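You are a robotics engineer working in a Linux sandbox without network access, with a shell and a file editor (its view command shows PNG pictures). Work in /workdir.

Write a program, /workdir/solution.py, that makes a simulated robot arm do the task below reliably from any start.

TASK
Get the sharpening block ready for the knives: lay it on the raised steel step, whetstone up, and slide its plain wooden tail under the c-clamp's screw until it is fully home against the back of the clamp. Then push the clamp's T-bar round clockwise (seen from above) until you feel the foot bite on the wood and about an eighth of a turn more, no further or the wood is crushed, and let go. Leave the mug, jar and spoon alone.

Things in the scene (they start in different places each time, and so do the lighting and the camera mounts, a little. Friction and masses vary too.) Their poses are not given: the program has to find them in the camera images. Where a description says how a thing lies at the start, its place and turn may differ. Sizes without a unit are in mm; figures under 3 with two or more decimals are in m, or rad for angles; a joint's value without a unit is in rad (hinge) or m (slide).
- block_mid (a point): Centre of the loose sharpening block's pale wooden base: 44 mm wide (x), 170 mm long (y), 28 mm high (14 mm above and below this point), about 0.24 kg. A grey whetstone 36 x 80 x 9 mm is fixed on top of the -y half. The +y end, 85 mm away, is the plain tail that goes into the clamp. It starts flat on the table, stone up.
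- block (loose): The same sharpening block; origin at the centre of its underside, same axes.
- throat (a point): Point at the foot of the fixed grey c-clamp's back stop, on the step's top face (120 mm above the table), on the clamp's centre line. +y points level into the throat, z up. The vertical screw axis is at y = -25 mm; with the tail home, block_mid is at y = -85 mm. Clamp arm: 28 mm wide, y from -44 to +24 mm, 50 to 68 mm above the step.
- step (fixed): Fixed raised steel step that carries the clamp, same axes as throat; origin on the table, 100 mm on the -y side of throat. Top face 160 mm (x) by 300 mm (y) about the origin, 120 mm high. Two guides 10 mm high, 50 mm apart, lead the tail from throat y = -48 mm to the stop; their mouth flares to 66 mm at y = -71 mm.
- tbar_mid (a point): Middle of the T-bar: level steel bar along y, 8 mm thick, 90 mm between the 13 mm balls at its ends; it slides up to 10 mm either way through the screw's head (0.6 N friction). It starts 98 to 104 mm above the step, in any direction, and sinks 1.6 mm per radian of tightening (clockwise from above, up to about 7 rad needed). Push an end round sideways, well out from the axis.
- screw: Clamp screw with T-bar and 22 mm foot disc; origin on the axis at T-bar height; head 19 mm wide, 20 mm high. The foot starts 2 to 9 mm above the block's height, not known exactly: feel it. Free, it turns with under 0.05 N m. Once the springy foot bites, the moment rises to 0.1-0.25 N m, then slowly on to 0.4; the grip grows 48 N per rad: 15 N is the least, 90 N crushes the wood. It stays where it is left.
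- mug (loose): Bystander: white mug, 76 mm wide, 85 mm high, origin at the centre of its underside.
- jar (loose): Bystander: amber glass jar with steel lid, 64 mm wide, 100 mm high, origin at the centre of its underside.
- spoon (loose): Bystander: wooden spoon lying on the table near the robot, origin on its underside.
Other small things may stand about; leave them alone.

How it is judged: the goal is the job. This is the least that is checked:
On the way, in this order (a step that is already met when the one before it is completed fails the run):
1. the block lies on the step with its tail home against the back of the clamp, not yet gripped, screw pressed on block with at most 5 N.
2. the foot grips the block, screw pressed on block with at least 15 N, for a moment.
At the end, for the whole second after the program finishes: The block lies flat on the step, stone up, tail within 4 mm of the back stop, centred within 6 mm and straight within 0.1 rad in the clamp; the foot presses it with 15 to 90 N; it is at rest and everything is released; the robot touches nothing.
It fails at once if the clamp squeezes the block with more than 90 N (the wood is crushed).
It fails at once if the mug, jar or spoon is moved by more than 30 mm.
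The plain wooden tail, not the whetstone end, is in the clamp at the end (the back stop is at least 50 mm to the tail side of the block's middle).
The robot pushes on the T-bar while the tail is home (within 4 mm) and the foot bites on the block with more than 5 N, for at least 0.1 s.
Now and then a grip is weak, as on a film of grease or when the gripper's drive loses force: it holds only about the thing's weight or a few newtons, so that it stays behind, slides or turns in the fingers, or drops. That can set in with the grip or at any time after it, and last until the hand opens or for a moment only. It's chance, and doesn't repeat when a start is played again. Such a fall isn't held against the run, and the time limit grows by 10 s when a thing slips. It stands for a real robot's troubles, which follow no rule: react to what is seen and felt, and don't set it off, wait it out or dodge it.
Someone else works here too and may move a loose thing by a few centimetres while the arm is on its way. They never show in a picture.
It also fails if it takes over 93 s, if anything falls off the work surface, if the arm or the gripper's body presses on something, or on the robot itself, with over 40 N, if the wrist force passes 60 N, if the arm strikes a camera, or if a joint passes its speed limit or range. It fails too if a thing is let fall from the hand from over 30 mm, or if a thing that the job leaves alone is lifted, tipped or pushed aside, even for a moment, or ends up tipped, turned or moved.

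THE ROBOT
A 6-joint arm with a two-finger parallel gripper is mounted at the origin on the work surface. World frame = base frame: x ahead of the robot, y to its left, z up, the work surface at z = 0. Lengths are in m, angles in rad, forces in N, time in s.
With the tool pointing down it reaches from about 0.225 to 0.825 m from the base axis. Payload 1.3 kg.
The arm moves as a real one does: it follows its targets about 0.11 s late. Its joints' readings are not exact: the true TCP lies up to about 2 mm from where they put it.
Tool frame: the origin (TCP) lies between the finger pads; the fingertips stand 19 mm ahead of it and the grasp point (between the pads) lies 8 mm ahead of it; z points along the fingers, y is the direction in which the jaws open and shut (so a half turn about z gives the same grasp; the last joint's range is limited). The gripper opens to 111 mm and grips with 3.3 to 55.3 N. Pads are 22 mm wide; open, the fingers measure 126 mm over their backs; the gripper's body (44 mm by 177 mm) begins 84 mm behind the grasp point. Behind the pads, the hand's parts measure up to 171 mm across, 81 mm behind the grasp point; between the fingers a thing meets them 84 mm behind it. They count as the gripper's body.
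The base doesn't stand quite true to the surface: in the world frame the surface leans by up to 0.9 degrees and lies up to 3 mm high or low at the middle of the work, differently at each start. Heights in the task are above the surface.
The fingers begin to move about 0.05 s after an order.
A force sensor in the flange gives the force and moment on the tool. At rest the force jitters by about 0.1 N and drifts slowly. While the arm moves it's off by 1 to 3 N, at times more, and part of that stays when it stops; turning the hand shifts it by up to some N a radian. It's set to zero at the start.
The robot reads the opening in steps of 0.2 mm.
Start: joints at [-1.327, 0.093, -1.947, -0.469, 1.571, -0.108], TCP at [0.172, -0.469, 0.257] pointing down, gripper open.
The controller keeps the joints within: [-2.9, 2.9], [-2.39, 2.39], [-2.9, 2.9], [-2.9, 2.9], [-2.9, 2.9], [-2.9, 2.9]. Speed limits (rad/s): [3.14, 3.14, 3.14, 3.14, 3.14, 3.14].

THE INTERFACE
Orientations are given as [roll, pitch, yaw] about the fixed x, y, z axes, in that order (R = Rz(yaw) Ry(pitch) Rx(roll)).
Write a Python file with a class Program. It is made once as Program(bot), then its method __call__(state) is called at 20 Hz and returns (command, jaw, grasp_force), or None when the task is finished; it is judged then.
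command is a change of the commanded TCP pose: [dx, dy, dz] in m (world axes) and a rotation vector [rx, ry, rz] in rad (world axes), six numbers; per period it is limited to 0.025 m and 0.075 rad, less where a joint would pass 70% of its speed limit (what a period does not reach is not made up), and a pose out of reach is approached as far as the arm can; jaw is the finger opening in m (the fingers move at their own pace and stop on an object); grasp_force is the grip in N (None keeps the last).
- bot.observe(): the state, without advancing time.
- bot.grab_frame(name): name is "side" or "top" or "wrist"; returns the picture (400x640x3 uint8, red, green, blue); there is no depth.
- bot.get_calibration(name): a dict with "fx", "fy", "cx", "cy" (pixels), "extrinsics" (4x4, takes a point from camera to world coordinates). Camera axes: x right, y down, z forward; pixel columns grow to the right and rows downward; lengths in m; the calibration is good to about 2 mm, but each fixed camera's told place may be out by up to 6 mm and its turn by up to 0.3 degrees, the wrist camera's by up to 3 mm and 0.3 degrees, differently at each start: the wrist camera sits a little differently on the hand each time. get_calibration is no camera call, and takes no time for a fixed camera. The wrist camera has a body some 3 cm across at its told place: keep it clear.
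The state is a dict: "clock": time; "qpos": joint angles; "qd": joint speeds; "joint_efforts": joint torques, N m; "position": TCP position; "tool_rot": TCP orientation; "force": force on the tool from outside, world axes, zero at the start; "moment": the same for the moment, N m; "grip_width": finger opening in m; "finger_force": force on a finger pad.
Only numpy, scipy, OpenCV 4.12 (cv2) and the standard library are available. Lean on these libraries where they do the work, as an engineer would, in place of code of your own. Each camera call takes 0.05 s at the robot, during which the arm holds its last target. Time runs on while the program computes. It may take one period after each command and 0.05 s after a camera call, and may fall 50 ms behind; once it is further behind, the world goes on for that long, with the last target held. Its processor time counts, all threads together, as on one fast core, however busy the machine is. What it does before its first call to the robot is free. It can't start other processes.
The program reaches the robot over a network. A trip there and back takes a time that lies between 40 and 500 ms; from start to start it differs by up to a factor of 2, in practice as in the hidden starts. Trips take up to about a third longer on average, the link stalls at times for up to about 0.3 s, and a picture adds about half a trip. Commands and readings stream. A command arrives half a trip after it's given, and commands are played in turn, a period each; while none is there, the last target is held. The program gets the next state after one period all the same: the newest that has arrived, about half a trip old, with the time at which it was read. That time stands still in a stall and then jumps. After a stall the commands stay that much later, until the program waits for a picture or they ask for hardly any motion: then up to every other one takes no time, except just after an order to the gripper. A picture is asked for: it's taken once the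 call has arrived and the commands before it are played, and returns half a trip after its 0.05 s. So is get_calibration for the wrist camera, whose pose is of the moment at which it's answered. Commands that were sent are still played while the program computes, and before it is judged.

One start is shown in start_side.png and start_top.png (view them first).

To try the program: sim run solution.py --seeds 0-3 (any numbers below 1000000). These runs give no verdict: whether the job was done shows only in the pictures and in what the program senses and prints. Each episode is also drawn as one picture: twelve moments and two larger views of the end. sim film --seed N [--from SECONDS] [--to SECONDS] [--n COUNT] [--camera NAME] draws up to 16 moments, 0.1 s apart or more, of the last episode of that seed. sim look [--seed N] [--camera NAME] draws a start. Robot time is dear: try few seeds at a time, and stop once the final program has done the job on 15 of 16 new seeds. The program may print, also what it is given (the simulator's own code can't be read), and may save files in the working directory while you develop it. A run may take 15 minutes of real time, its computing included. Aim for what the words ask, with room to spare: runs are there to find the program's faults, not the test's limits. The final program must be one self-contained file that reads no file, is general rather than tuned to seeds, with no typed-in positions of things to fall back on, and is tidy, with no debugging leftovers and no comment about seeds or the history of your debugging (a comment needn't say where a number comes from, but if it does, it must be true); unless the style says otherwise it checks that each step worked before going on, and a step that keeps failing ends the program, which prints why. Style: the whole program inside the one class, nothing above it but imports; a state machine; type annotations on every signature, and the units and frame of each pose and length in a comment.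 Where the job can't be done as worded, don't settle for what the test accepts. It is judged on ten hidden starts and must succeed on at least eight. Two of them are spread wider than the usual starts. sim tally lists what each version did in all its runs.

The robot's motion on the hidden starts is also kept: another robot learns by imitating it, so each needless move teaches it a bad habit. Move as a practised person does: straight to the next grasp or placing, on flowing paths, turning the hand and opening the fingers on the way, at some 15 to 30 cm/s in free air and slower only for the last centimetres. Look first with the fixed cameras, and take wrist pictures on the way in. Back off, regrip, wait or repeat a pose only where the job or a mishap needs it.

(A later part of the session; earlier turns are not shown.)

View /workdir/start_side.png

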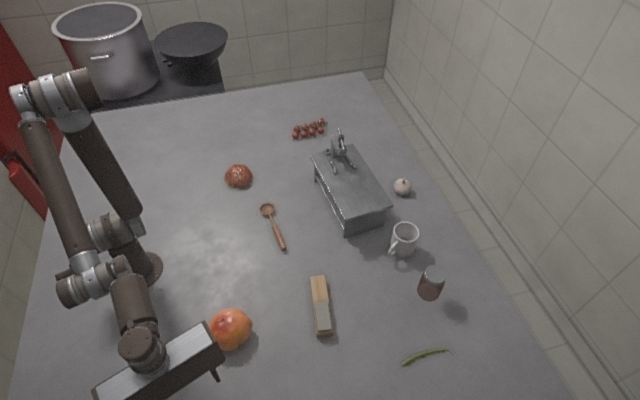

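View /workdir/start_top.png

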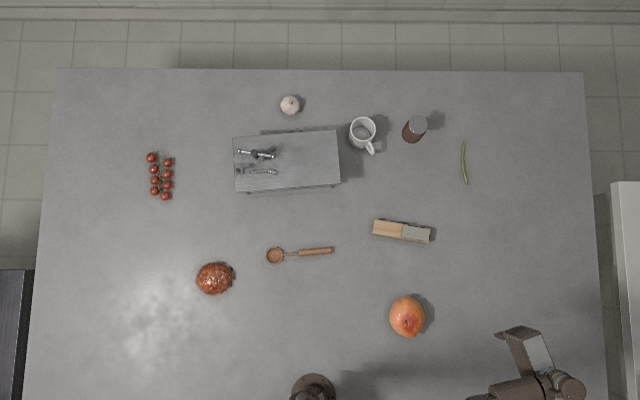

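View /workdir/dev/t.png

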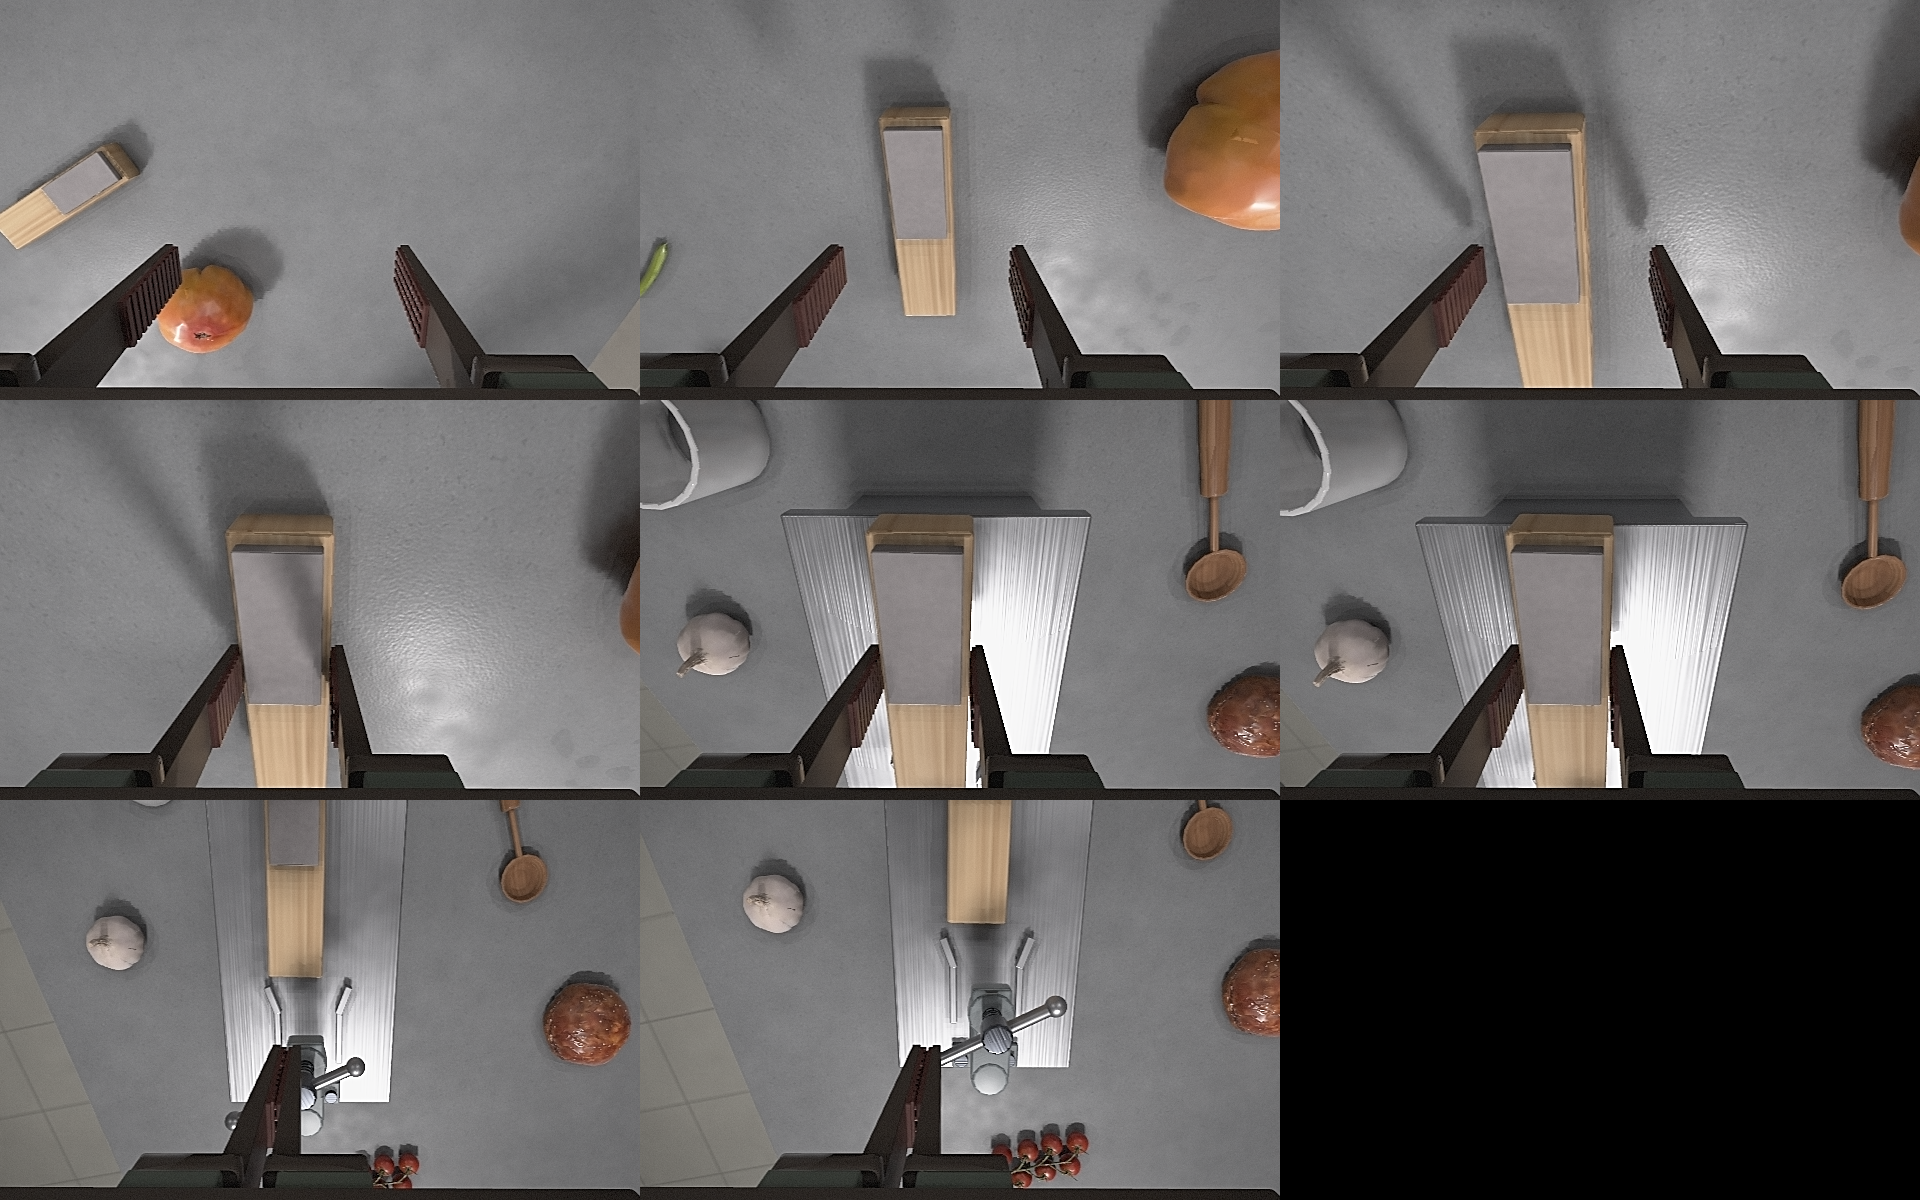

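```bash
cd /workdir; cat > dev/t2.py <<'E'
import pickle,numpy as np,cv2
from scipy.spatial.transform import Rotation as Rot
np.set_printoptions(precision=4,suppress=True,linewidth=200)
def T(o):
    M=np.eye(4);M[:3,:3]=Rot.from_euler('xyz',o['tool_rot']).as_matrix();M[:3,3]=o['position'];return M
log,pics=pickle.load(open('dev/data/e2.pkl','rb'))
for tag,im,c,o,o2 in pics[1:]:
    for oo in (o,o2):
        X=np.linalg.inv(T(oo))@c['extrinsics']; print(tag,oo['clock'],X[:3,3]*1000,Rot.from_matrix(X[:3,:3]).as_euler('xyz',degrees=True))
ims=[]
for s in range(20):
    d=pickle.load(open(f'dev/data/s{s}.pkl','rb'))
    X=np.linalg.inv(T(d['state']))@d['wrist'][1]['extrinsics']; print(s,X[:3,3]*1000,Rot.from_matrix(X[:3,:3]).as_euler('xyz',degrees=True))
    im=d['wrist'][0].copy(); 
    if s<8:
      big=cv2.resize(im[220:400,100:500],None,fx=2.4,fy=2.4,interpolation=cv2.INTER_CUBIC)
      Xi=np.linalg.inv(X)
      for sy in(-1,1):
        for sx in (-1,1):
            p=Xi@[sx*.011,sy*.0555,.019,1]; c=d['wrist'][1]; u=(c['fx']*p[0]/p[2]+c['cx']-100+.5)*2.4-.5; v=(c['fy']*p[1]/p[2]+c['cy']-220+.5)*2.4-.5
            cv2.circle(big,(int(u),int(v)),2,(0,255,0),-1)
      ims.append(big)
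cv2.imwrite('dev/t.png',np.vstack([np.hstack(ims[i:i+2]) for i in range(0,8,2)])[...,::-1])
cv2.imwrite('dev/t2.png',np.hstack([cv2.resize(pics[8][1][100:330,240:450],None,fx=4,fy=4,interpolation=cv2.INTER_CUBIC),cv2.resize(pics[2][1][95:325,170:380],None,fx=4,fy=4,interpolation=cv2.INTER_CUBIC)])[...,::-1])
E
python3 dev/t2.py
```

View /workdir/dev/t.png

View /workdir/dev/t2.png

```text
start 1.425 [  83.08     19.0547 -146.0944] [-16.7407   0.08    90.0233]
start 1.55 [  83.0878   19.0406 -146.0365] [-16.7465   0.0809  90.0222]
hover 4.5833 [  83.0965   18.9995 -145.9618] [-16.7586   0.0825  89.9927]
hover 4.7 [  83.0866   19.0495 -146.0661] [-16.7427   0.0823  90.0231]
low 6.3417 [  83.0865   19.0364 -146.0849] [-16.7436   0.078   90.0238]
low 6.4583 [  83.0761   19.0508 -146.0511] [-16.7441   0.0835  90.0231]
held 7.6917 [  83.0712   19.0569 -146.0481] [-16.743    0.0842  90.022 ]
held 7.8167 [  83.0732   19.0304 -146.0902] [-16.7416   0.0779  90.0199]
over 11.25 [  83.4088   18.9531 -146.0809] [-16.7299   0.0766  90.0538]
over 11.375 [  83.0681   19.0617 -146.0517] [-16.7403   0.0843  90.0217]
down 13.6083 [  83.106    19.0393 -146.1021] [-16.7433   0.0768  90.0236]
down 13.725 [  83.0783   19.0455 -146.0929] [-16.7417   0.0784  90.0215]
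bar 17.175 [  83.0337   19.0611 -146.0724] [-16.7471   0.0816  90.0173]
bar 17.2833 [  83.0694   19.0567 -146.0735] [-16.7451   0.0812  90.022 ]
bar2 18.6167 [  83.5835   18.8434 -146.1358] [-16.617    0.041   90.0588]
bar2 18.7333 [  83.087    19.049  -146.0564] [-16.7424   0.0831  90.0242]
0 [  83.1771   19.0558 -146.3434] [-16.7155   0.0803  90.0249]
1 [  83.2034   19.0659 -146.5656] [-16.6868   0.0916  90.022 ]
2 [  83.0661   19.0588 -146.0899] [-16.7408   0.0804  90.0226]
3 [  83.1769   19.095  -146.3627] [-16.7142   0.094   90.0254]
4 [  83.1545   19.0692 -146.3178] [-16.7173   0.0851  90.0235]
5 [  83.0954   18.7529 -146.1705] [-16.7327   0.1046  89.9927]
6 [  82.9347   19.0469 -144.5423] [-16.9463   0.0589  90.0223]
7 [  83.0923   18.9662 -146.2045] [-16.7231   0.0598  90.0171]
8 [  83.1956   19.1121 -146.4631] [-16.7032   0.1058  90.0243]
9 [  82.9425   19.0804 -144.5735] [-16.9389   0.06    90.0259]
10 [  83.08     19.0366 -146.2234] [-16.7237   0.0891  90.0215]
11 [  83.0735   19.0726 -146.0987] [-16.7418   0.0833  90.0234]
12 [  83.1856   19.0464 -146.4392] [-16.7025   0.0741  90.0222]
13 [  83.1577   19.0746 -146.3009] [-16.7184   0.0854  90.0248]
14 [  83.1669   19.0635 -146.3448] [-16.7154   0.0902  90.0224]
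15 [  83.1813   18.9794 -146.3549] [-16.7152   0.0806  90.0149]
16 [  83.1577   19.1098 -146.2591] [-16.7315   0.1046  90.0248]
17 [  82.9863   19.0047 -145.0611] [-16.8724   0.035   90.0208]
18 [  82.9525   19.0429 -144.6901] [-16.9223   0.0186  90.0281]
19 [  83.0637   19.0136 -145.8006] [-16.7773   0.0727  90.0206]
```

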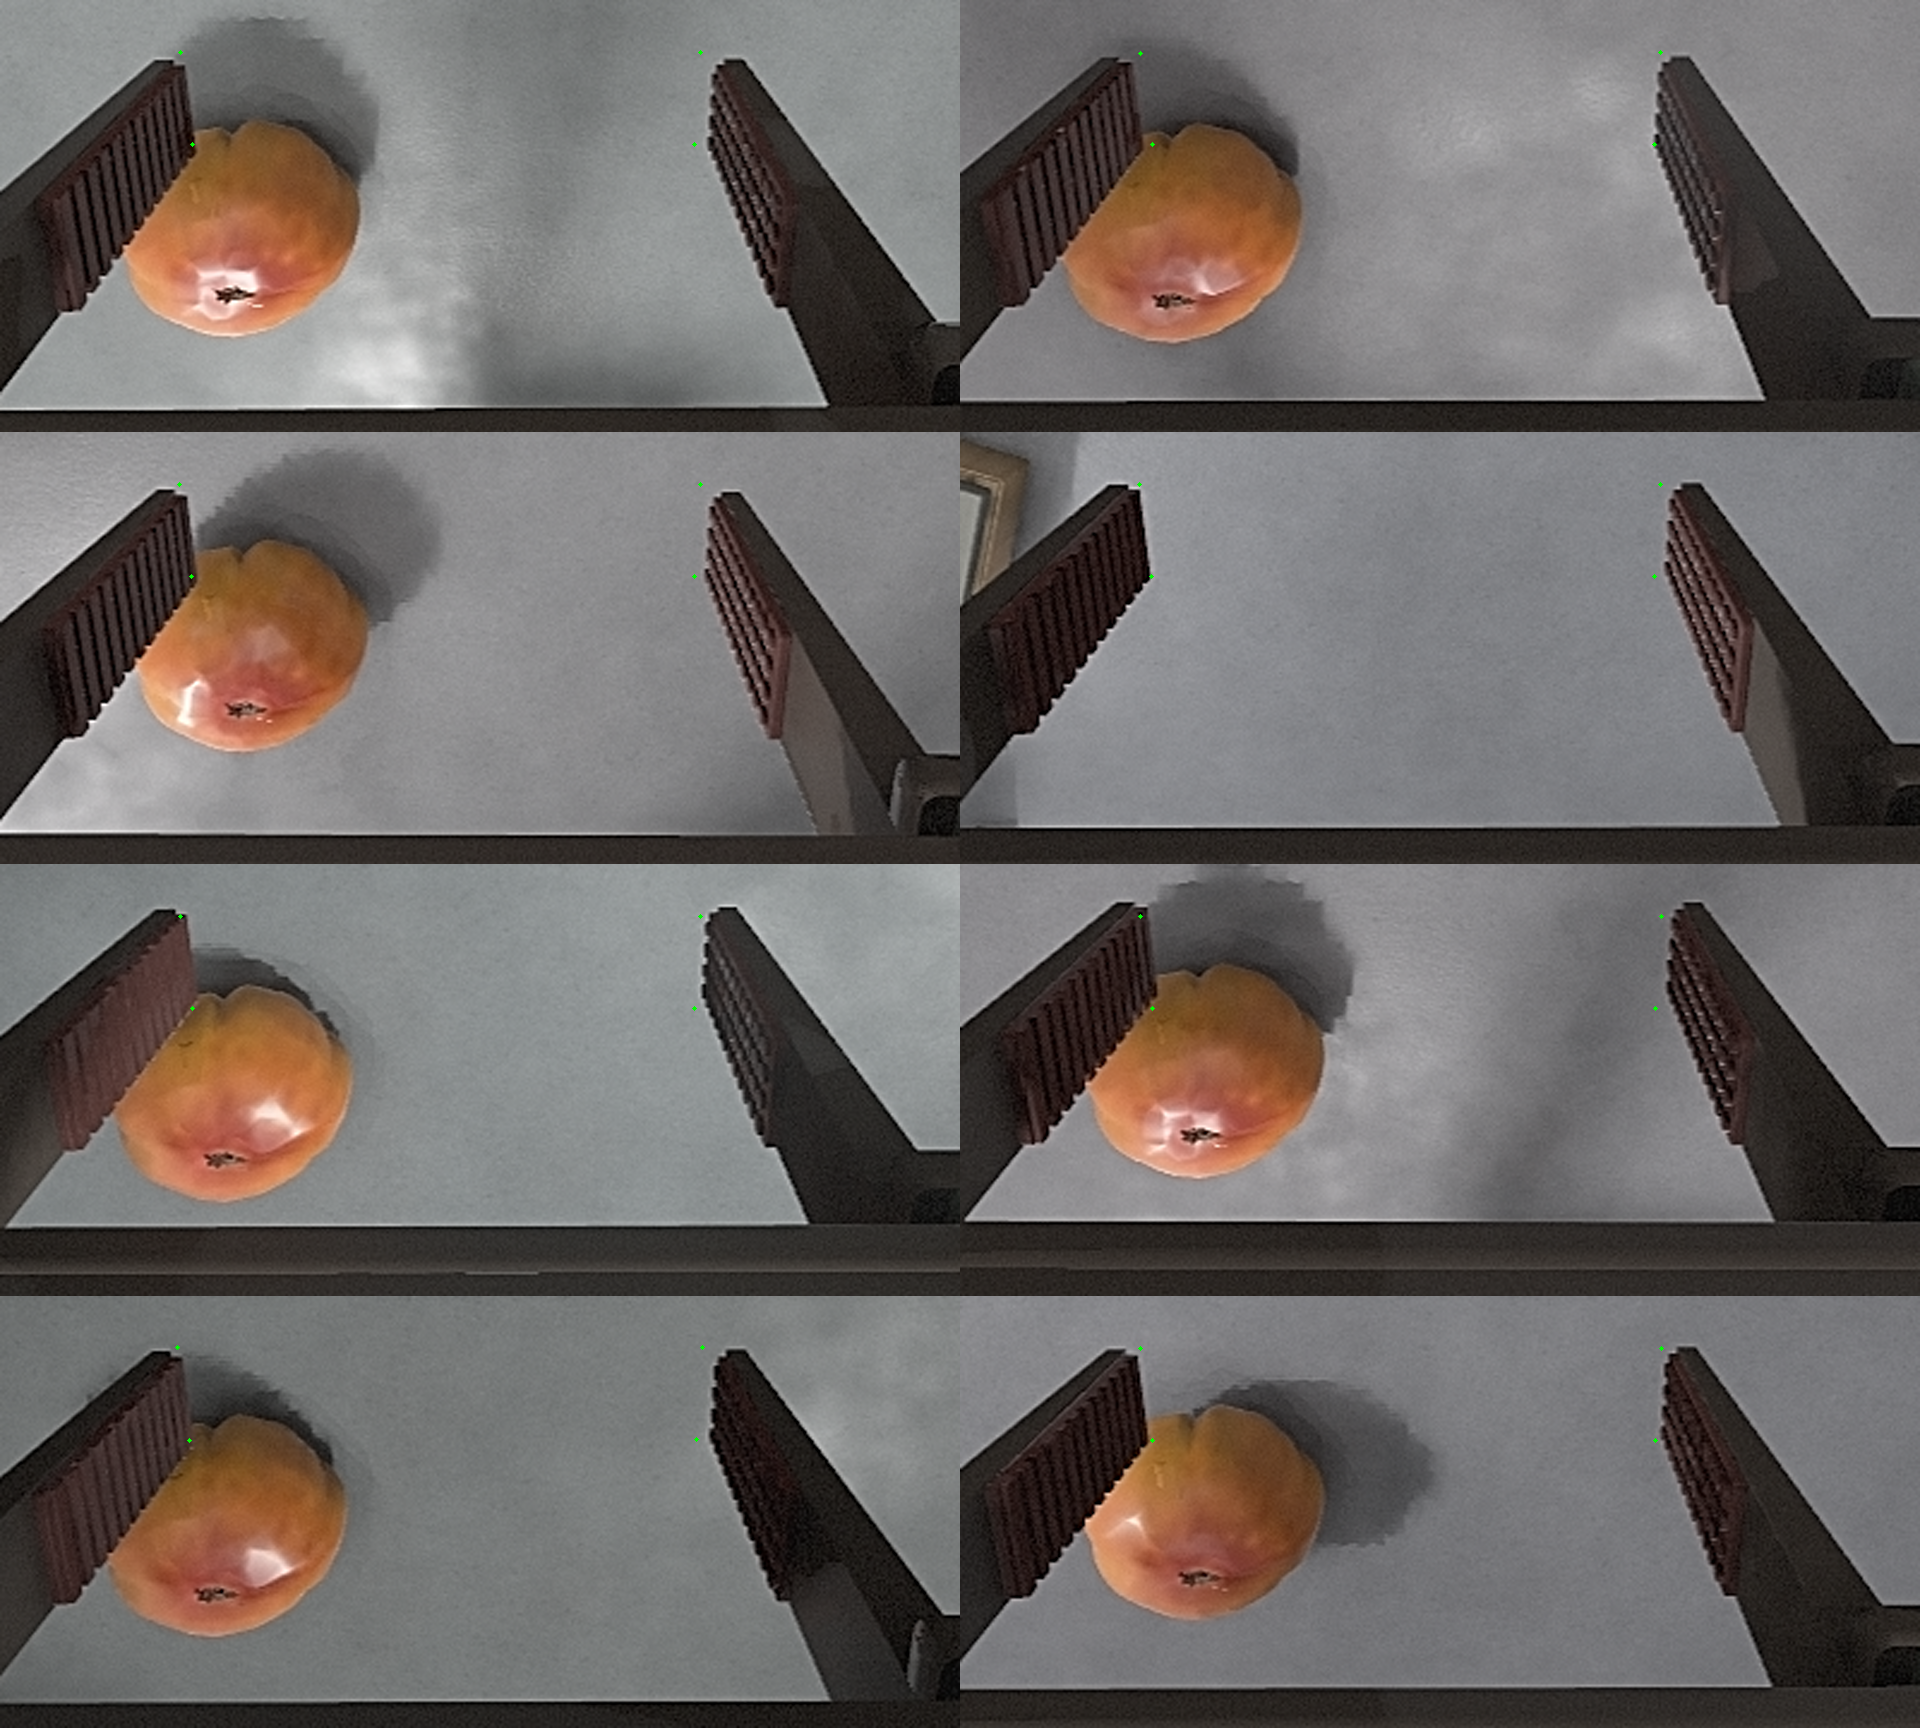

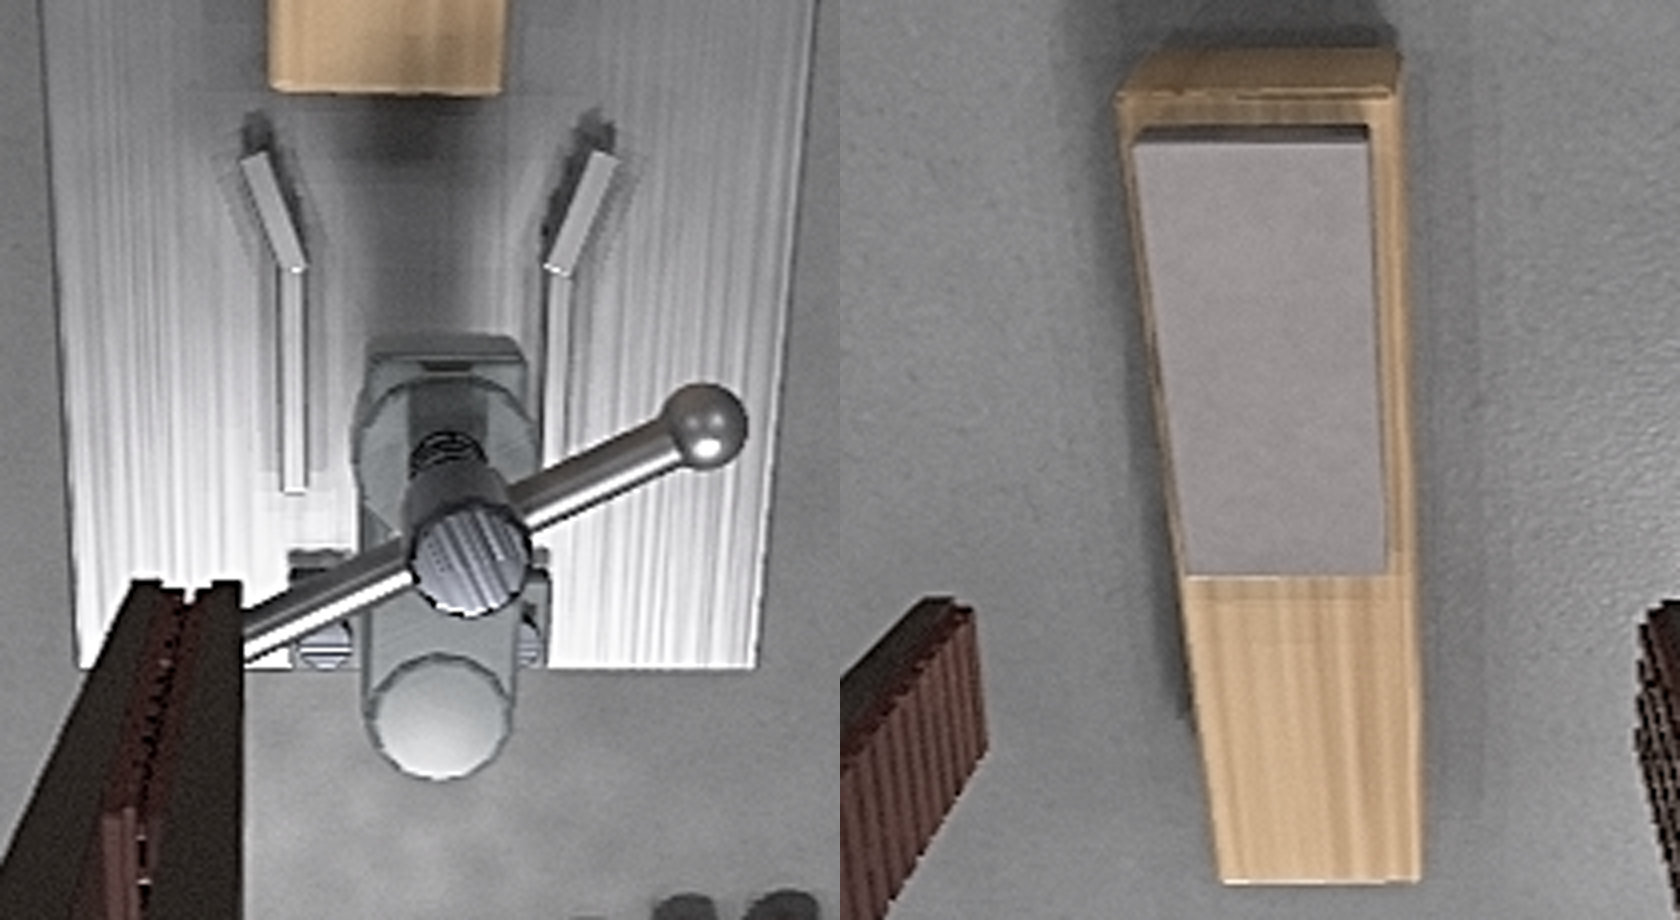

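```bash
cd /workdir; cat > dev/t3.py <<'E'
import pickle,numpy as np,cv2
from scipy.spatial.transform import Rotation as Rot
np.set_printoptions(precision=2,suppress=True,linewidth=200)
X=np.eye(4);X[:3,3]=[.08308,.01905,-.14607];X[:3,:3]=Rot.from_euler('xyz',[-16.743,.082,90.022],degrees=True).as_matrix()
f,cx,cy=349.66,320.843,199.513
def back(u,v,ax,val):
    d=X[:3,:3]@[(u-cx)/f,(v-cy)/f,1]; return (X[:3,3]+d*(val-X[ax,3])/d[ax])*1000
def cross(p):
    hi=np.median(p[:4]);lo=np.median(p[-3:]);t=(hi+lo)/2
    i=np.argmax(p<t); return i-1+(p[i-1]-t)/(p[i-1]-p[i])
rows=[250,260,280,300,320,340];A=[]
for s in range(20):
    g=cv2.cvtColor(pickle.load(open(f'dev/data/s{s}.pkl','rb'))['wrist'][0],cv2.COLOR_RGB2GRAY).astype(float); r=[]
    for v in rows:
        i=np.argmax(g[v,30:300]<65)+30; r.append(i-7+cross(g[v,i-7:i+5]))
        i=560-np.argmax(g[v,560:300:-1]<65); r.append(i+7-cross(g[v,i+7:i-5:-1]))
    for u in (int(r[0]+9),int(r[1]-7)):
        i=np.argmax(g[230:260,u]<65)+230; r.append(i-7+cross(g[i-7:i+5,u]))
    A.append(r)
A=np.array(A);print(A); m=np.median(A,0); print(m)
for k,v in enumerate(rows): print(v,back(m[2*k],v,0,.011),back(m[2*k+1],v,0,.011))
print(back(168,m[-2],0,.011),back(405,m[-1],0,.011))
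E
python3 dev/t3.py
```

```text
[[157.54 413.66 145.65 420.88 122.55 435.67  98.77 450.37  75.56 465.01  51.87 479.76 244.51 244.13]
 [150.56 408.18 138.54 415.17  55.69 429.1   89.35 443.15  64.87 457.15  40.41 470.89 243.41 243.02]
 [157.57 411.82 145.56 418.86 121.76 433.15  98.31 446.98  74.57 461.66  50.82 475.64 243.49 244.49]
 [107.73 414.71 105.99 422.18 101.98 436.84  90.22 451.89  65.75 466.62  41.53 481.35 226.17 240.71]
 [150.56 415.6  137.91 422.89 113.59 437.84  88.78 452.72  64.63 467.7   39.79 567.17 242.77 240.25]
 [146.76 419.43 134.25 427.12 108.94 442.07  83.93 457.62  59.01 472.66  22.57 566.67 243.5  239.8 ]
 [153.85 415.81 141.71 423.63 117.71 438.56  93.83 453.32  69.84 468.36  45.43 483.2  243.4  241.76]
 [150.76 412.71 138.6  419.83 113.7  434.38  89.04 448.92  64.55 463.1   39.86 477.71 243.46 240.74]
 [150.74 410.78 138.54 417.78 113.56 431.76  89.19 446.25  64.49 460.08  39.69 474.1  243.57 242.71]
 [154.01 416.64 142.03 424.67 117.99 439.66  94.09 453.57  70.14 468.6   46.16 483.6  241.9  240.51]
 [151.94 408.03 139.75 415.03 115.79 428.76  91.6  442.8   67.41 456.81  42.96 470.65 243.38 242.09]
 [159.42 412.63 147.65 419.64 123.81 433.76 100.01 447.93  76.59 462.59  52.79 476.62 243.53 244.44]
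 [ 56.08 414.95  53.46 409.    48.51 437.21  43.59 452.26  46.38 466.92  36.53 482.05 250.25 240.44]
 [154.49 417.43 142.59 424.91 118.61 439.65  94.52 454.39  70.57 469.14  46.73 483.85 242.76 241.48]
 [155.85 413.74 144.11 415.28  57.84 435.7   41.53 450.24  47.64 464.8   49.58 479.52 243.39 243.45]
 [144.46 409.26 132.06 416.08 106.45 430.25  81.03 444.43  55.58 458.65  29.97 472.71 244.35 241.45]
 [162.61 410.57 142.39 417.72 118.22 431.97  93.75 446.01  69.57 460.27  45.49 474.19 246.54 245.51]
 [144.98 415.71 132.59 423.16 106.98 437.86  81.78 452.63  56.62 467.03  30.98 481.79 243.71 239.62]
 [156.38 412.57 144.59 419.71 120.64 433.77  96.78 448.36  72.99 462.66  49.41 476.99 244.76 245.22]
 [148.94 410.1  136.64 417.27 112.3  431.25  87.6  444.91  63.3  458.87  38.74 472.93 243.48 241.49]]
[151.35 413.18 139.17 419.68 113.65 435.03  89.78 449.58  65.31 463.95  42.25 478.61 243.48 241.63]
250 [ 11.   -62.74   8.98] [11.   63.88  8.69]
260 [ 11.   -63.34  -1.68] [11.   64.12 -1.96]
280 [ 11.   -64.83 -19.55] [ 11.    65.48 -19.83]
300 [ 11.   -65.42 -33.95] [ 11.    66.28 -34.22]
320 [ 11.  -66.1 -45.8] [ 11.    66.88 -46.06]
340 [ 11.   -66.24 -55.72] [ 11.    67.48 -55.97]
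[ 11.   -57.91  16.68] [11.   62.25 18.73]
```

```bash
cd /workdir; cat > solution.py <<'E'
import itertools
from types import SimpleNamespace
from typing import Any, Callable, Generator, Optional, Sequence

import cv2
import numpy as np
from scipy.interpolate import BSpline
from scipy.ndimage import gaussian_filter1d, maximum_filter1d
from scipy.optimize import least_squares
from scipy.spatial.transform import Rotation
from scipy.stats import qmc


class Program:
    """Slides the sharpening block into the c-clamp and tightens the screw by feel.

    Units are m, rad, N and s; picture coordinates are pixels.
    A "pose" is a 4x4 matrix from a thing's frame to the world frame, unless noted.
    A "target" is [x, y, z, roll, pitch, yaw] of the TCP in the world frame, with
    roll counted from the hand pointing down.
    Frames: block (centre of the underside, +y to the tail), throat (foot of the back
    stop, +y into the clamp), tool (TCP, z along the fingers, y along the jaws).

    Each state is a generator that yields one target per period and returns the
    name of the next state:
    survey > approach > grasp > carry > align > lay > slide > inspect > engage >
    tighten > leave. Mishaps lead through regrip or search back into this chain.
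    """

    Motion = Generator[np.ndarray, None, bool]
    State = Generator[np.ndarray, None, Optional[str]]

    PERIOD = 0.05  # s
    MAX_VISITS = 5  # entries into one state before giving up
    START = (0.172, -0.469, 0.257, 0.0, 0.0, -1.219)  # the arm's first target

    # Boxes as (low corner, high corner), m, block frame.
    WOOD = ((-0.022, -0.085, 0.0), (0.022, 0.085, 0.028))
    STONE = ((-0.018, -0.080, 0.028), (0.018, 0.0, 0.037))
    # Step and clamp, m, throat frame.
    STEP_TOP = ((-0.08, -0.25, 0.0), (0.08, -0.25, 0.0), (0.08, 0.05, 0.0), (-0.08, 0.05, 0.0))
    BAR_MID = (0.0, -0.025, 0.101)
    HOME_Y = -0.085  # block's origin with the tail home
    ENTRY_Y = -0.168  # block's origin with the tail just short of the guides
    STEP_HEIGHT = 0.12  # m above the table

    TIP = 0.019  # m, fingertips along the tool's z
    GRASP = (0.0, -0.016, 0.029)  # m, block frame: TCP with the pads at the centre of mass
    LEAN = 0.22  # rad, hand leaning away from the tail so that its body clears the T-bar
    TAIL_DOWN = 0.009  # rad, keeps the tail on the step and so under the foot
    HOVER = 0.085  # m above the grasp, for the wrist picture
    CARRY = 0.035  # m, block's underside above the step
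    OPEN, AJAR = 0.095, 0.066  # m, jaw openings
    GRIP = 40.0  # N

    PUSH_RADIUS = 0.031  # m, closed fingers from the screw's axis
    PUSH_HEIGHT = 0.081  # m, fingertips above the step: below the bar, above the clamp's arm
    BITE = 0.075  # N m, between the free and the biting screw
    EXTRA_TURN = np.pi / 4  # rad after the bite

    def __init__(self, bot: Any) -> None:
        cv2.setNumThreads(1)
        self.bot = bot
        self.samples = 2 * qmc.Sobol(6, seed=0).random(4096) - 1
        self.state: dict = {}
        self.target = np.array(self.START)
        self.jaw = 0.111  # m
        self.mount = np.eye(4)  # wrist camera frame to tool frame
        self.mount_checked = False
        self.block = np.eye(4)  # pose
        self.throat = np.eye(4)  # pose
        self.held = np.eye(4)  # block frame to tool frame
        self.slipped = False
        self.bar_angle = 0.0  # rad, about the world's z from its x
        self.visits: dict[str, int] = {}
        self.trouble = ""
        self.running = self._survey()

    def __call__(self, state: dict) -> Optional[tuple[np.ndarray, float, float]]:
        self.state = state
        while True:
            try:
                target = next(self.running)
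                break
            except StopIteration as done:
                if not self._enter(done.value):
                    return None
        turn = self._pose_of(target)[:3, :3] @ self._pose_of(self.target)[:3, :3].T
        command = np.r_[target[:3] - self.target[:3], Rotation.from_matrix(turn).as_rotvec()]
        self.target = target
        return command, self.jaw, self.GRIP

    def _enter(self, name: Optional[str]) -> bool:
        """Switches to the named state; False when the program is over."""
        if name is None:
            return False
        self.visits[name] = self.visits.get(name, 0) + 1
        if self.visits[name] > self.MAX_VISITS:
            print(f"Giving up, '{name}' keeps failing: {self.trouble}")
            return False
        self.running = getattr(self, "_" + name)()
        return True

    def _mishap(self, trouble: str, remedy: Optional[str]) -> Optional[str]:
        """Reports what went wrong and passes on the state that deals with it."""
        self.trouble = trouble
        print(f"{self.state['clock']:.1f} s: {trouble} -> {remedy or 'giving up'}")
        return remedy

    # ------------------------------------------------------------------ states

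    def _survey(self) -> State:
        """Finds the step and the block with the fixed cameras."""
        views = [self._look("top"), self._look("side")]
        camera = np.array(self.bot.get_calibration("wrist")["extrinsics"])
        self.state = self.bot.observe()
        self.mount = np.linalg.inv(self._tool()) @ camera
        throat = self._find_step(views)
        if throat is None:
            yield self.target
            return self._mishap("the step is not to be seen", "survey")
        self.throat = throat
        block = self._find_block(views, (0.0,))
        if block is None:
            return self._mishap("the block is not to be seen", "survey")
        self.block = block
        return "approach"

    def _approach(self) -> State:
        """Moves over the block and measures it with the wrist camera."""
        self.jaw = self.OPEN
        hover = self._target_of(self.block @ self._shift(0, -0.01, self.HOVER) @ self._grasp_pose())
        yield from self._move([hover])
        view = yield from self._wrist_look()
        if not self.mount_checked:
            self._check_mount(view)
        block = self._find_block([view], (self.block[2, 3],), self.block[:2, 3], 0.3)
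        if block is None:
            return self._mishap("the block is not where it was", "search")
        block, support = self._fit_block(view, block, (0.004, 0.004, 0.008, 0.015, 0.015, 0.03))
        if support < 0.5:
            return self._mishap("the block does not lie flat, stone up", "search")
        self.block = self._level(block)
        return "grasp"

    def _grasp(self) -> State:
        """Goes down over the block and closes the fingers on its sides."""
        grasp = self._target_of(self.block @ self._grasp_pose())
        drop = max(self.target[2] - grasp[2], 0.0)
        force = self.state["force"]
        if not (yield from self._move([self._raised(grasp, 0.6 * drop), grasp], brake=0.25,
                                      stop=lambda: self.state["force"][2] - force[2] > 8)):
            return self._mishap("the fingers landed on something", "search")
        self.jaw = 0.0
        yield from self._wait(lambda: self.state["grip_width"] < 0.046, 1.5)
        yield self.target
        if not self._holding():
            return self._mishap("the fingers missed the block", "search")
        self.held = np.linalg.inv(self._grasp_pose())
        return "align" if self._in_lane(self.block) else "carry"

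    def _carry(self) -> State:
        """Lifts the block above its neighbours and brings it in front of the clamp."""
        entry = self._placing(self.ENTRY_Y, self.CARRY)
        top = self._raised(self.target, max(entry[2] - self.target[2], 0.04) + 0.005)
        bend = top + (entry - top) * min(0.5, 0.06 / np.linalg.norm(entry[:3] - top[:3]))
        yield from self._move([self._raised(top, -0.1), top, bend, entry] if top[2] - self.target[2] > 0.11
                              else [top, entry], stop=lambda: not self._holding())
        return "align" if self._holding() else self._mishap("the block slipped out", "search")

    def _align(self) -> State:
        """Measures the step and the block in the hand from one wrist picture."""
        view = yield from self._wrist_look()
        if not self._holding():
            return self._mishap("the block slipped out", "search")
        throat, support = self._fit_step(view, self.throat, 0.012)
        if support > 0.4:
            self.throat = self._level(throat)
        tool = self._tool()
        block, support = self._fit_block(view, tool @ self.held, (0.003, 0.008, 0.006, 0.05, 0.01, 0.01))
        self.held = np.linalg.inv(tool) @ block
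        return "lay"

    def _lay(self) -> State:
        """Lowers the block until the step is felt to carry it."""
        y = max(self.ENTRY_Y, (np.linalg.inv(self.throat) @ self._tool() @ self.held)[1, 3])
        rest = self._placing(y, 0.0)
        force = self.state["force"]

        def touching() -> bool:
            return self.state["force"][2] - force[2] > 3

        yield from self._move([self._raised(rest, 0.4 * (self.target[2] - rest[2])), rest], brake=0.2, stop=touching)
        yield from self._creep(np.array([0, 0, -0.009]), 0.008, touching)
        if not self._holding():
            return self._mishap("the block slipped out", "search")
        if not touching():
            return self._mishap("the step is not felt under the block", "regrip")
        return "slide"

    def _slide(self) -> State:
        """Slides the tail along the step until the back stop is felt."""
        ahead = self.throat[:3, 1]
        home = self._placing(self.HOME_Y, 0.0)
        home[2] = self.state["position"][2] - 0.0015
        force = self.state["force"]

        def push() -> float:
            return float((force - self.state["force"]) @ ahead)

        yield from self._move([home], speed=0.09, brake=0.12, stop=lambda: push() > 10)
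        yield from self._creep(0.012 * ahead, 0.012, lambda: push() > 6)
        short = (home[:3] - self.state["position"]) @ ahead
        if push() <= 6:
            return self._mishap("the back stop is not felt", "regrip")
        if short > 0.008:
            return self._mishap("the tail stuck on its way in", "regrip")
        return "inspect"

    def _inspect(self) -> State:
        """Lets go, rises over the clamp, checks the block and finds the T-bar."""
        yield from self._release()
        over = self._target_of(self.throat @ self._shift(0, -0.05, 0.148) @ self._hand(0.0))
        top = self.target.copy()
        top[2] = over[2]
        yield from self._move([self._raised(top, -0.05), top, over])
        view = yield from self._wrist_look()
        throat, support = self._fit_step(view, self.throat, 0.005)
        if support > 0.4:
            self.throat = self._level(throat)
        block, support = self._fit_block(view, self.throat @ self._shift(0, self.HOME_Y, 0),
                                         (0.004, 0.02, 0.002, 0.01, 0.01, 0.04))
        self.bar_angle = self._find_bar(view)
        return "engage"

    def _engage(self) -> State:
        """Lowers the closed fingers behind the nearer end of the T-bar."""
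        self.jaw = 0.0
        spots = [self._on_circle(self.bar_angle + 1.0 + half) for half in (0, np.pi)]
        spot = min(spots, key=lambda t: np.linalg.norm(t[:2] - self.target[:2]))
        above = self._raised(spot, self.target[2] - spot[2])
        force = self.state["force"]
        if not (yield from self._move([above, self._raised(above, -0.02), spot], speed=0.15, brake=0.25,
                                      stop=lambda: self.state["force"][2] - force[2] > 6)):
            return self._mishap("the fingers landed on the clamp", None)
        return "tighten"

    def _tighten(self) -> State:
        """Pushes the T-bar round until the foot bites, and an eighth of a turn more."""
        axis = (self.throat @ self._shift(*self.BAR_MID))[:3, 3]
        angle = first = self._bearing(self.target[:3] - axis)
        zeros = []
        for _ in range(4):
            yield self.target
            zeros.append(self.state["moment"])
        zero = np.mean(zeros, axis=0)
        torques: list[float] = []
        bite, rate, bar = None, 0.0, first
        while first - angle < 9.5:
            bar += self._wrap(self._pushed_to(axis) - bar)
            torques.append(self._screw_torque(axis, zero))
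            if np.median(torques[-3:]) < self.BITE:
                bite = None
            elif bite is None:
                bite = bar
            if bite is not None and bite - bar > self.EXTRA_TURN - 0.35 * rate:
                return "leave"
            rate += np.clip((1.5 if bite is None else 0.6) - rate, -0.3, 0.3)
            angle -= rate * self.PERIOD
            yield self._on_circle(angle)
        return self._mishap("the foot never bit", "leave")

    def _leave(self) -> State:
        """Eases off the T-bar and lifts the hand clear."""
        axis = (self.throat @ self._shift(*self.BAR_MID))[:3, 3]
        back = self._on_circle(self._bearing(self.state["position"] - axis) + 0.2)
        yield from self._move([back, self._raised(back, 0.07)], speed=0.2)
        return None

    def _regrip(self) -> State:
        yield self.target
        return None

    def _search(self) -> State:
        yield self.target
        return None

    # ------------------------------------------------------------------ motion

    def _move(self, points: Sequence[np.ndarray], speed: float = 0.28, brake: float = 0.6,
              stop: Optional[Callable[[], bool]] = None) -> Motion:
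        """Follows a smooth path, guided by the targets in points, to the last of them.

        speed is in m/s and brake in m/s^2. Returns False if stop() cut the move short.
        """
        control = np.array([self.target, *points])
        degree = min(2, len(points))
        knots = np.r_[[0.0] * degree, np.linspace(0, 1, len(control) - degree + 1), [1.0] * degree]
        path = BSpline(knots, control, degree)(np.linspace(0, 1, 300))
        steps = np.diff(path, axis=0)
        # m of path; a turn counts as 0.24 m per rad
        lengths = np.maximum(np.linalg.norm(steps[:, :3], axis=1), 0.24 * np.linalg.norm(steps[:, 3:], axis=1)) + 1e-9
        along = np.cumsum(lengths) - lengths / 2
        speeds = np.minimum(speed, np.sqrt(2 * np.minimum(0.7 * along, brake * (lengths.sum() - along))))
        times = np.r_[0, np.cumsum(lengths / speeds)]
        ticks = np.arange(0, times[-1] + 3 * self.PERIOD, self.PERIOD)
        for tick in ticks[1:]:
            if stop is not None and stop():
                return False
            window = tick - self.PERIOD * np.arange(3)
            yield np.array([np.interp(window, times, column).mean() for column in path.T])
        return True

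    def _creep(self, travel: np.ndarray, speed: float, felt: Callable[[], bool]) -> Motion:
        """Moves slowly by at most travel (m, world) at speed (m/s) until felt() holds."""
        count = int(np.ceil(np.linalg.norm(travel) / (speed * self.PERIOD)))
        for _ in range(count):
            if felt():
                return True
            yield self.target + np.r_[travel / count, 0, 0, 0]
        return (yield from self._wait(felt, 0.3))

    def _wait(self, reached: Callable[[], bool], limit: float) -> Motion:
        """Holds still until reached() holds, for at most limit seconds."""
        for _ in range(round(limit / self.PERIOD)):
            if reached():
                return True
            yield self.target
        return reached()

    def _release(self) -> Motion:
        """Opens the fingers while taking the load off the springy arm."""
        self.jaw = self.AJAR
        ease = (self.state["position"] - self.target[:3]) / 3
        for _ in range(3):
            yield self.target + np.r_[ease, 0, 0, 0]
        return (yield from self._wait(lambda: self.state["grip_width"] > 0.047, 1.0))

    def _holding(self) -> bool:
        return 0.025 < self.state["grip_width"] < 0.05

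    def _screw_torque(self, axis: np.ndarray, zero: np.ndarray) -> float:
        """Moment (N m) with which the screw at axis (m, world) resists the fingers.

        The side force is taken from the flange's tilting moments, which are far quieter
        than its force readings; zero is the moment without contact.
        """
        moment = self.state["moment"] - zero
        lever = 0.2  # m, flange to the contact on the fingers
        force = np.array([-moment[1], moment[0]]) / lever
        arm = self.state["position"][:2] - axis[:2]
        return float(moment[2] + arm[0] * force[1] - arm[1] * force[0])

    def _pushed_to(self, axis: np.ndarray) -> float:
        """Bearing (rad, world) of a bar about axis (m, world) that rests on the fingers."""
        corners = np.array([(x, y, 0.0) for x in (-0.011, 0.011) for y in (-0.008, 0.008)])  # m, tool frame
        arms = self._apply(self._tool(), corners) - axis
        middle = self._bearing(arms.mean(axis=0))
        return middle + min(self._wrap(self._bearing(arm) - middle) - 0.004 / np.hypot(*arm[:2]) for arm in arms)

    # ---------------------------------------------------------------- geometry

    @staticmethod
    def _shift(x: float, y: float, z: float, turn: Sequence[float] = (0, 0, 0)) -> np.ndarray:
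        """Pose from an offset (m) and a rotation vector (rad)."""
        pose = np.eye(4)
        pose[:3, :3] = cv2.Rodrigues(np.array(turn, float))[0]
        pose[:3, 3] = x, y, z
        return pose

    @staticmethod
    def _apply(pose: np.ndarray, points: np.ndarray) -> np.ndarray:
        return points @ pose[:3, :3].T + pose[:3, 3]

    @staticmethod
    def _wrap(angle: float) -> float:
        return (angle + np.pi) % (2 * np.pi) - np.pi

    @staticmethod
    def _bearing(vector: np.ndarray) -> float:
        return float(np.arctan2(vector[1], vector[0]))

    @staticmethod
    def _raised(target: np.ndarray, height: float) -> np.ndarray:
        return target + (0, 0, height, 0, 0, 0)

    @staticmethod
    def _corners(box: Sequence[Sequence[float]]) -> np.ndarray:
        return np.array(list(itertools.product(*zip(*box))))

    @staticmethod
    def _pose_of(target: np.ndarray) -> np.ndarray:
        pose = np.eye(4)
        pose[:3, :3] = Rotation.from_euler("xyz", target[3:] + (np.pi, 0, 0)).as_matrix()
        pose[:3, 3] = target[:3]
        return pose

    def _target_of(self, pose: np.ndarray) -> np.ndarray:
        """Target for a tool pose, its yaw within half a turn of the arm's bearing."""
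        roll, pitch, yaw = Rotation.from_matrix(pose[:3, :3]).as_euler("xyz")
        bearing = self._bearing(pose[:3, 3])
        return np.r_[pose[:3, 3], self._wrap(roll - np.pi), pitch, bearing + self._wrap(yaw - bearing)]

    def _tool(self) -> np.ndarray:
        """The tool's pose as last read."""
        return self._pose_of(np.r_[self.state["position"], self.state["tool_rot"] - np.array([np.pi, 0, 0])])

    def _level(self, pose: np.ndarray) -> np.ndarray:
        return self._shift(*pose[:3, 3], (0, 0, self._bearing(pose[:3, 1]) - np.pi / 2))

    def _hand(self, lean: float) -> np.ndarray:
        """Tool orientation in the block or throat frame: jaws along x, camera on the -y side."""
        return self._pose_of(np.array([0, 0, 0, 0, lean, -np.pi / 2]))

    def _grasp_pose(self) -> np.ndarray:
        """Tool frame to block frame at the grasp."""
        return self._shift(*self.GRASP) @ self._hand(self.LEAN)

    def _placing(self, y: float, height: float) -> np.ndarray:
        """Target that puts the held block's origin at (0, y, height), m, throat frame."""
        block = self.throat @ self._shift(0, y, height + 0.085 * self.TAIL_DOWN, (-self.TAIL_DOWN, 0, 0))
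        return self._target_of(block @ np.linalg.inv(self.held))

    def _in_lane(self, block: np.ndarray) -> bool:
        """Whether a block at this pose lies on the step, lined up with the guides."""
        local = np.linalg.inv(self.throat) @ block
        return abs(local[0, 3]) < 0.012 and abs(local[2, 3]) < 0.015 and local[1, 1] > np.cos(0.15)

    def _on_circle(self, bearing: float) -> np.ndarray:
        """Target with the closed fingers at this bearing (rad, world) from the screw's axis."""
        axis = self.throat @ self._shift(*self.BAR_MID[:2], self.PUSH_HEIGHT + self.TIP) @ self._hand(0.0)
        return self._target_of(axis) + self.PUSH_RADIUS * np.array([np.cos(bearing), np.sin(bearing), 0, 0, 0, 0])

    # ------------------------------------------------------------------ vision

    def _look(self, name: str) -> SimpleNamespace:
        """Takes a picture and prepares it.

        grey is log brightness, tint a brightness-free measure of wood colour (1 for the
        block), free marks the pixels that the hand does not hide, pose is the camera's.
        """
        image = self.bot.grab_frame(name)
        self.state = self.bot.observe()
        if name == "wrist":
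            pose = self._tool() @ self.mount
        else:
            pose = np.array(self.bot.get_calibration(name)["extrinsics"])
        return self._prepare(name, image, pose)
E
echo
```

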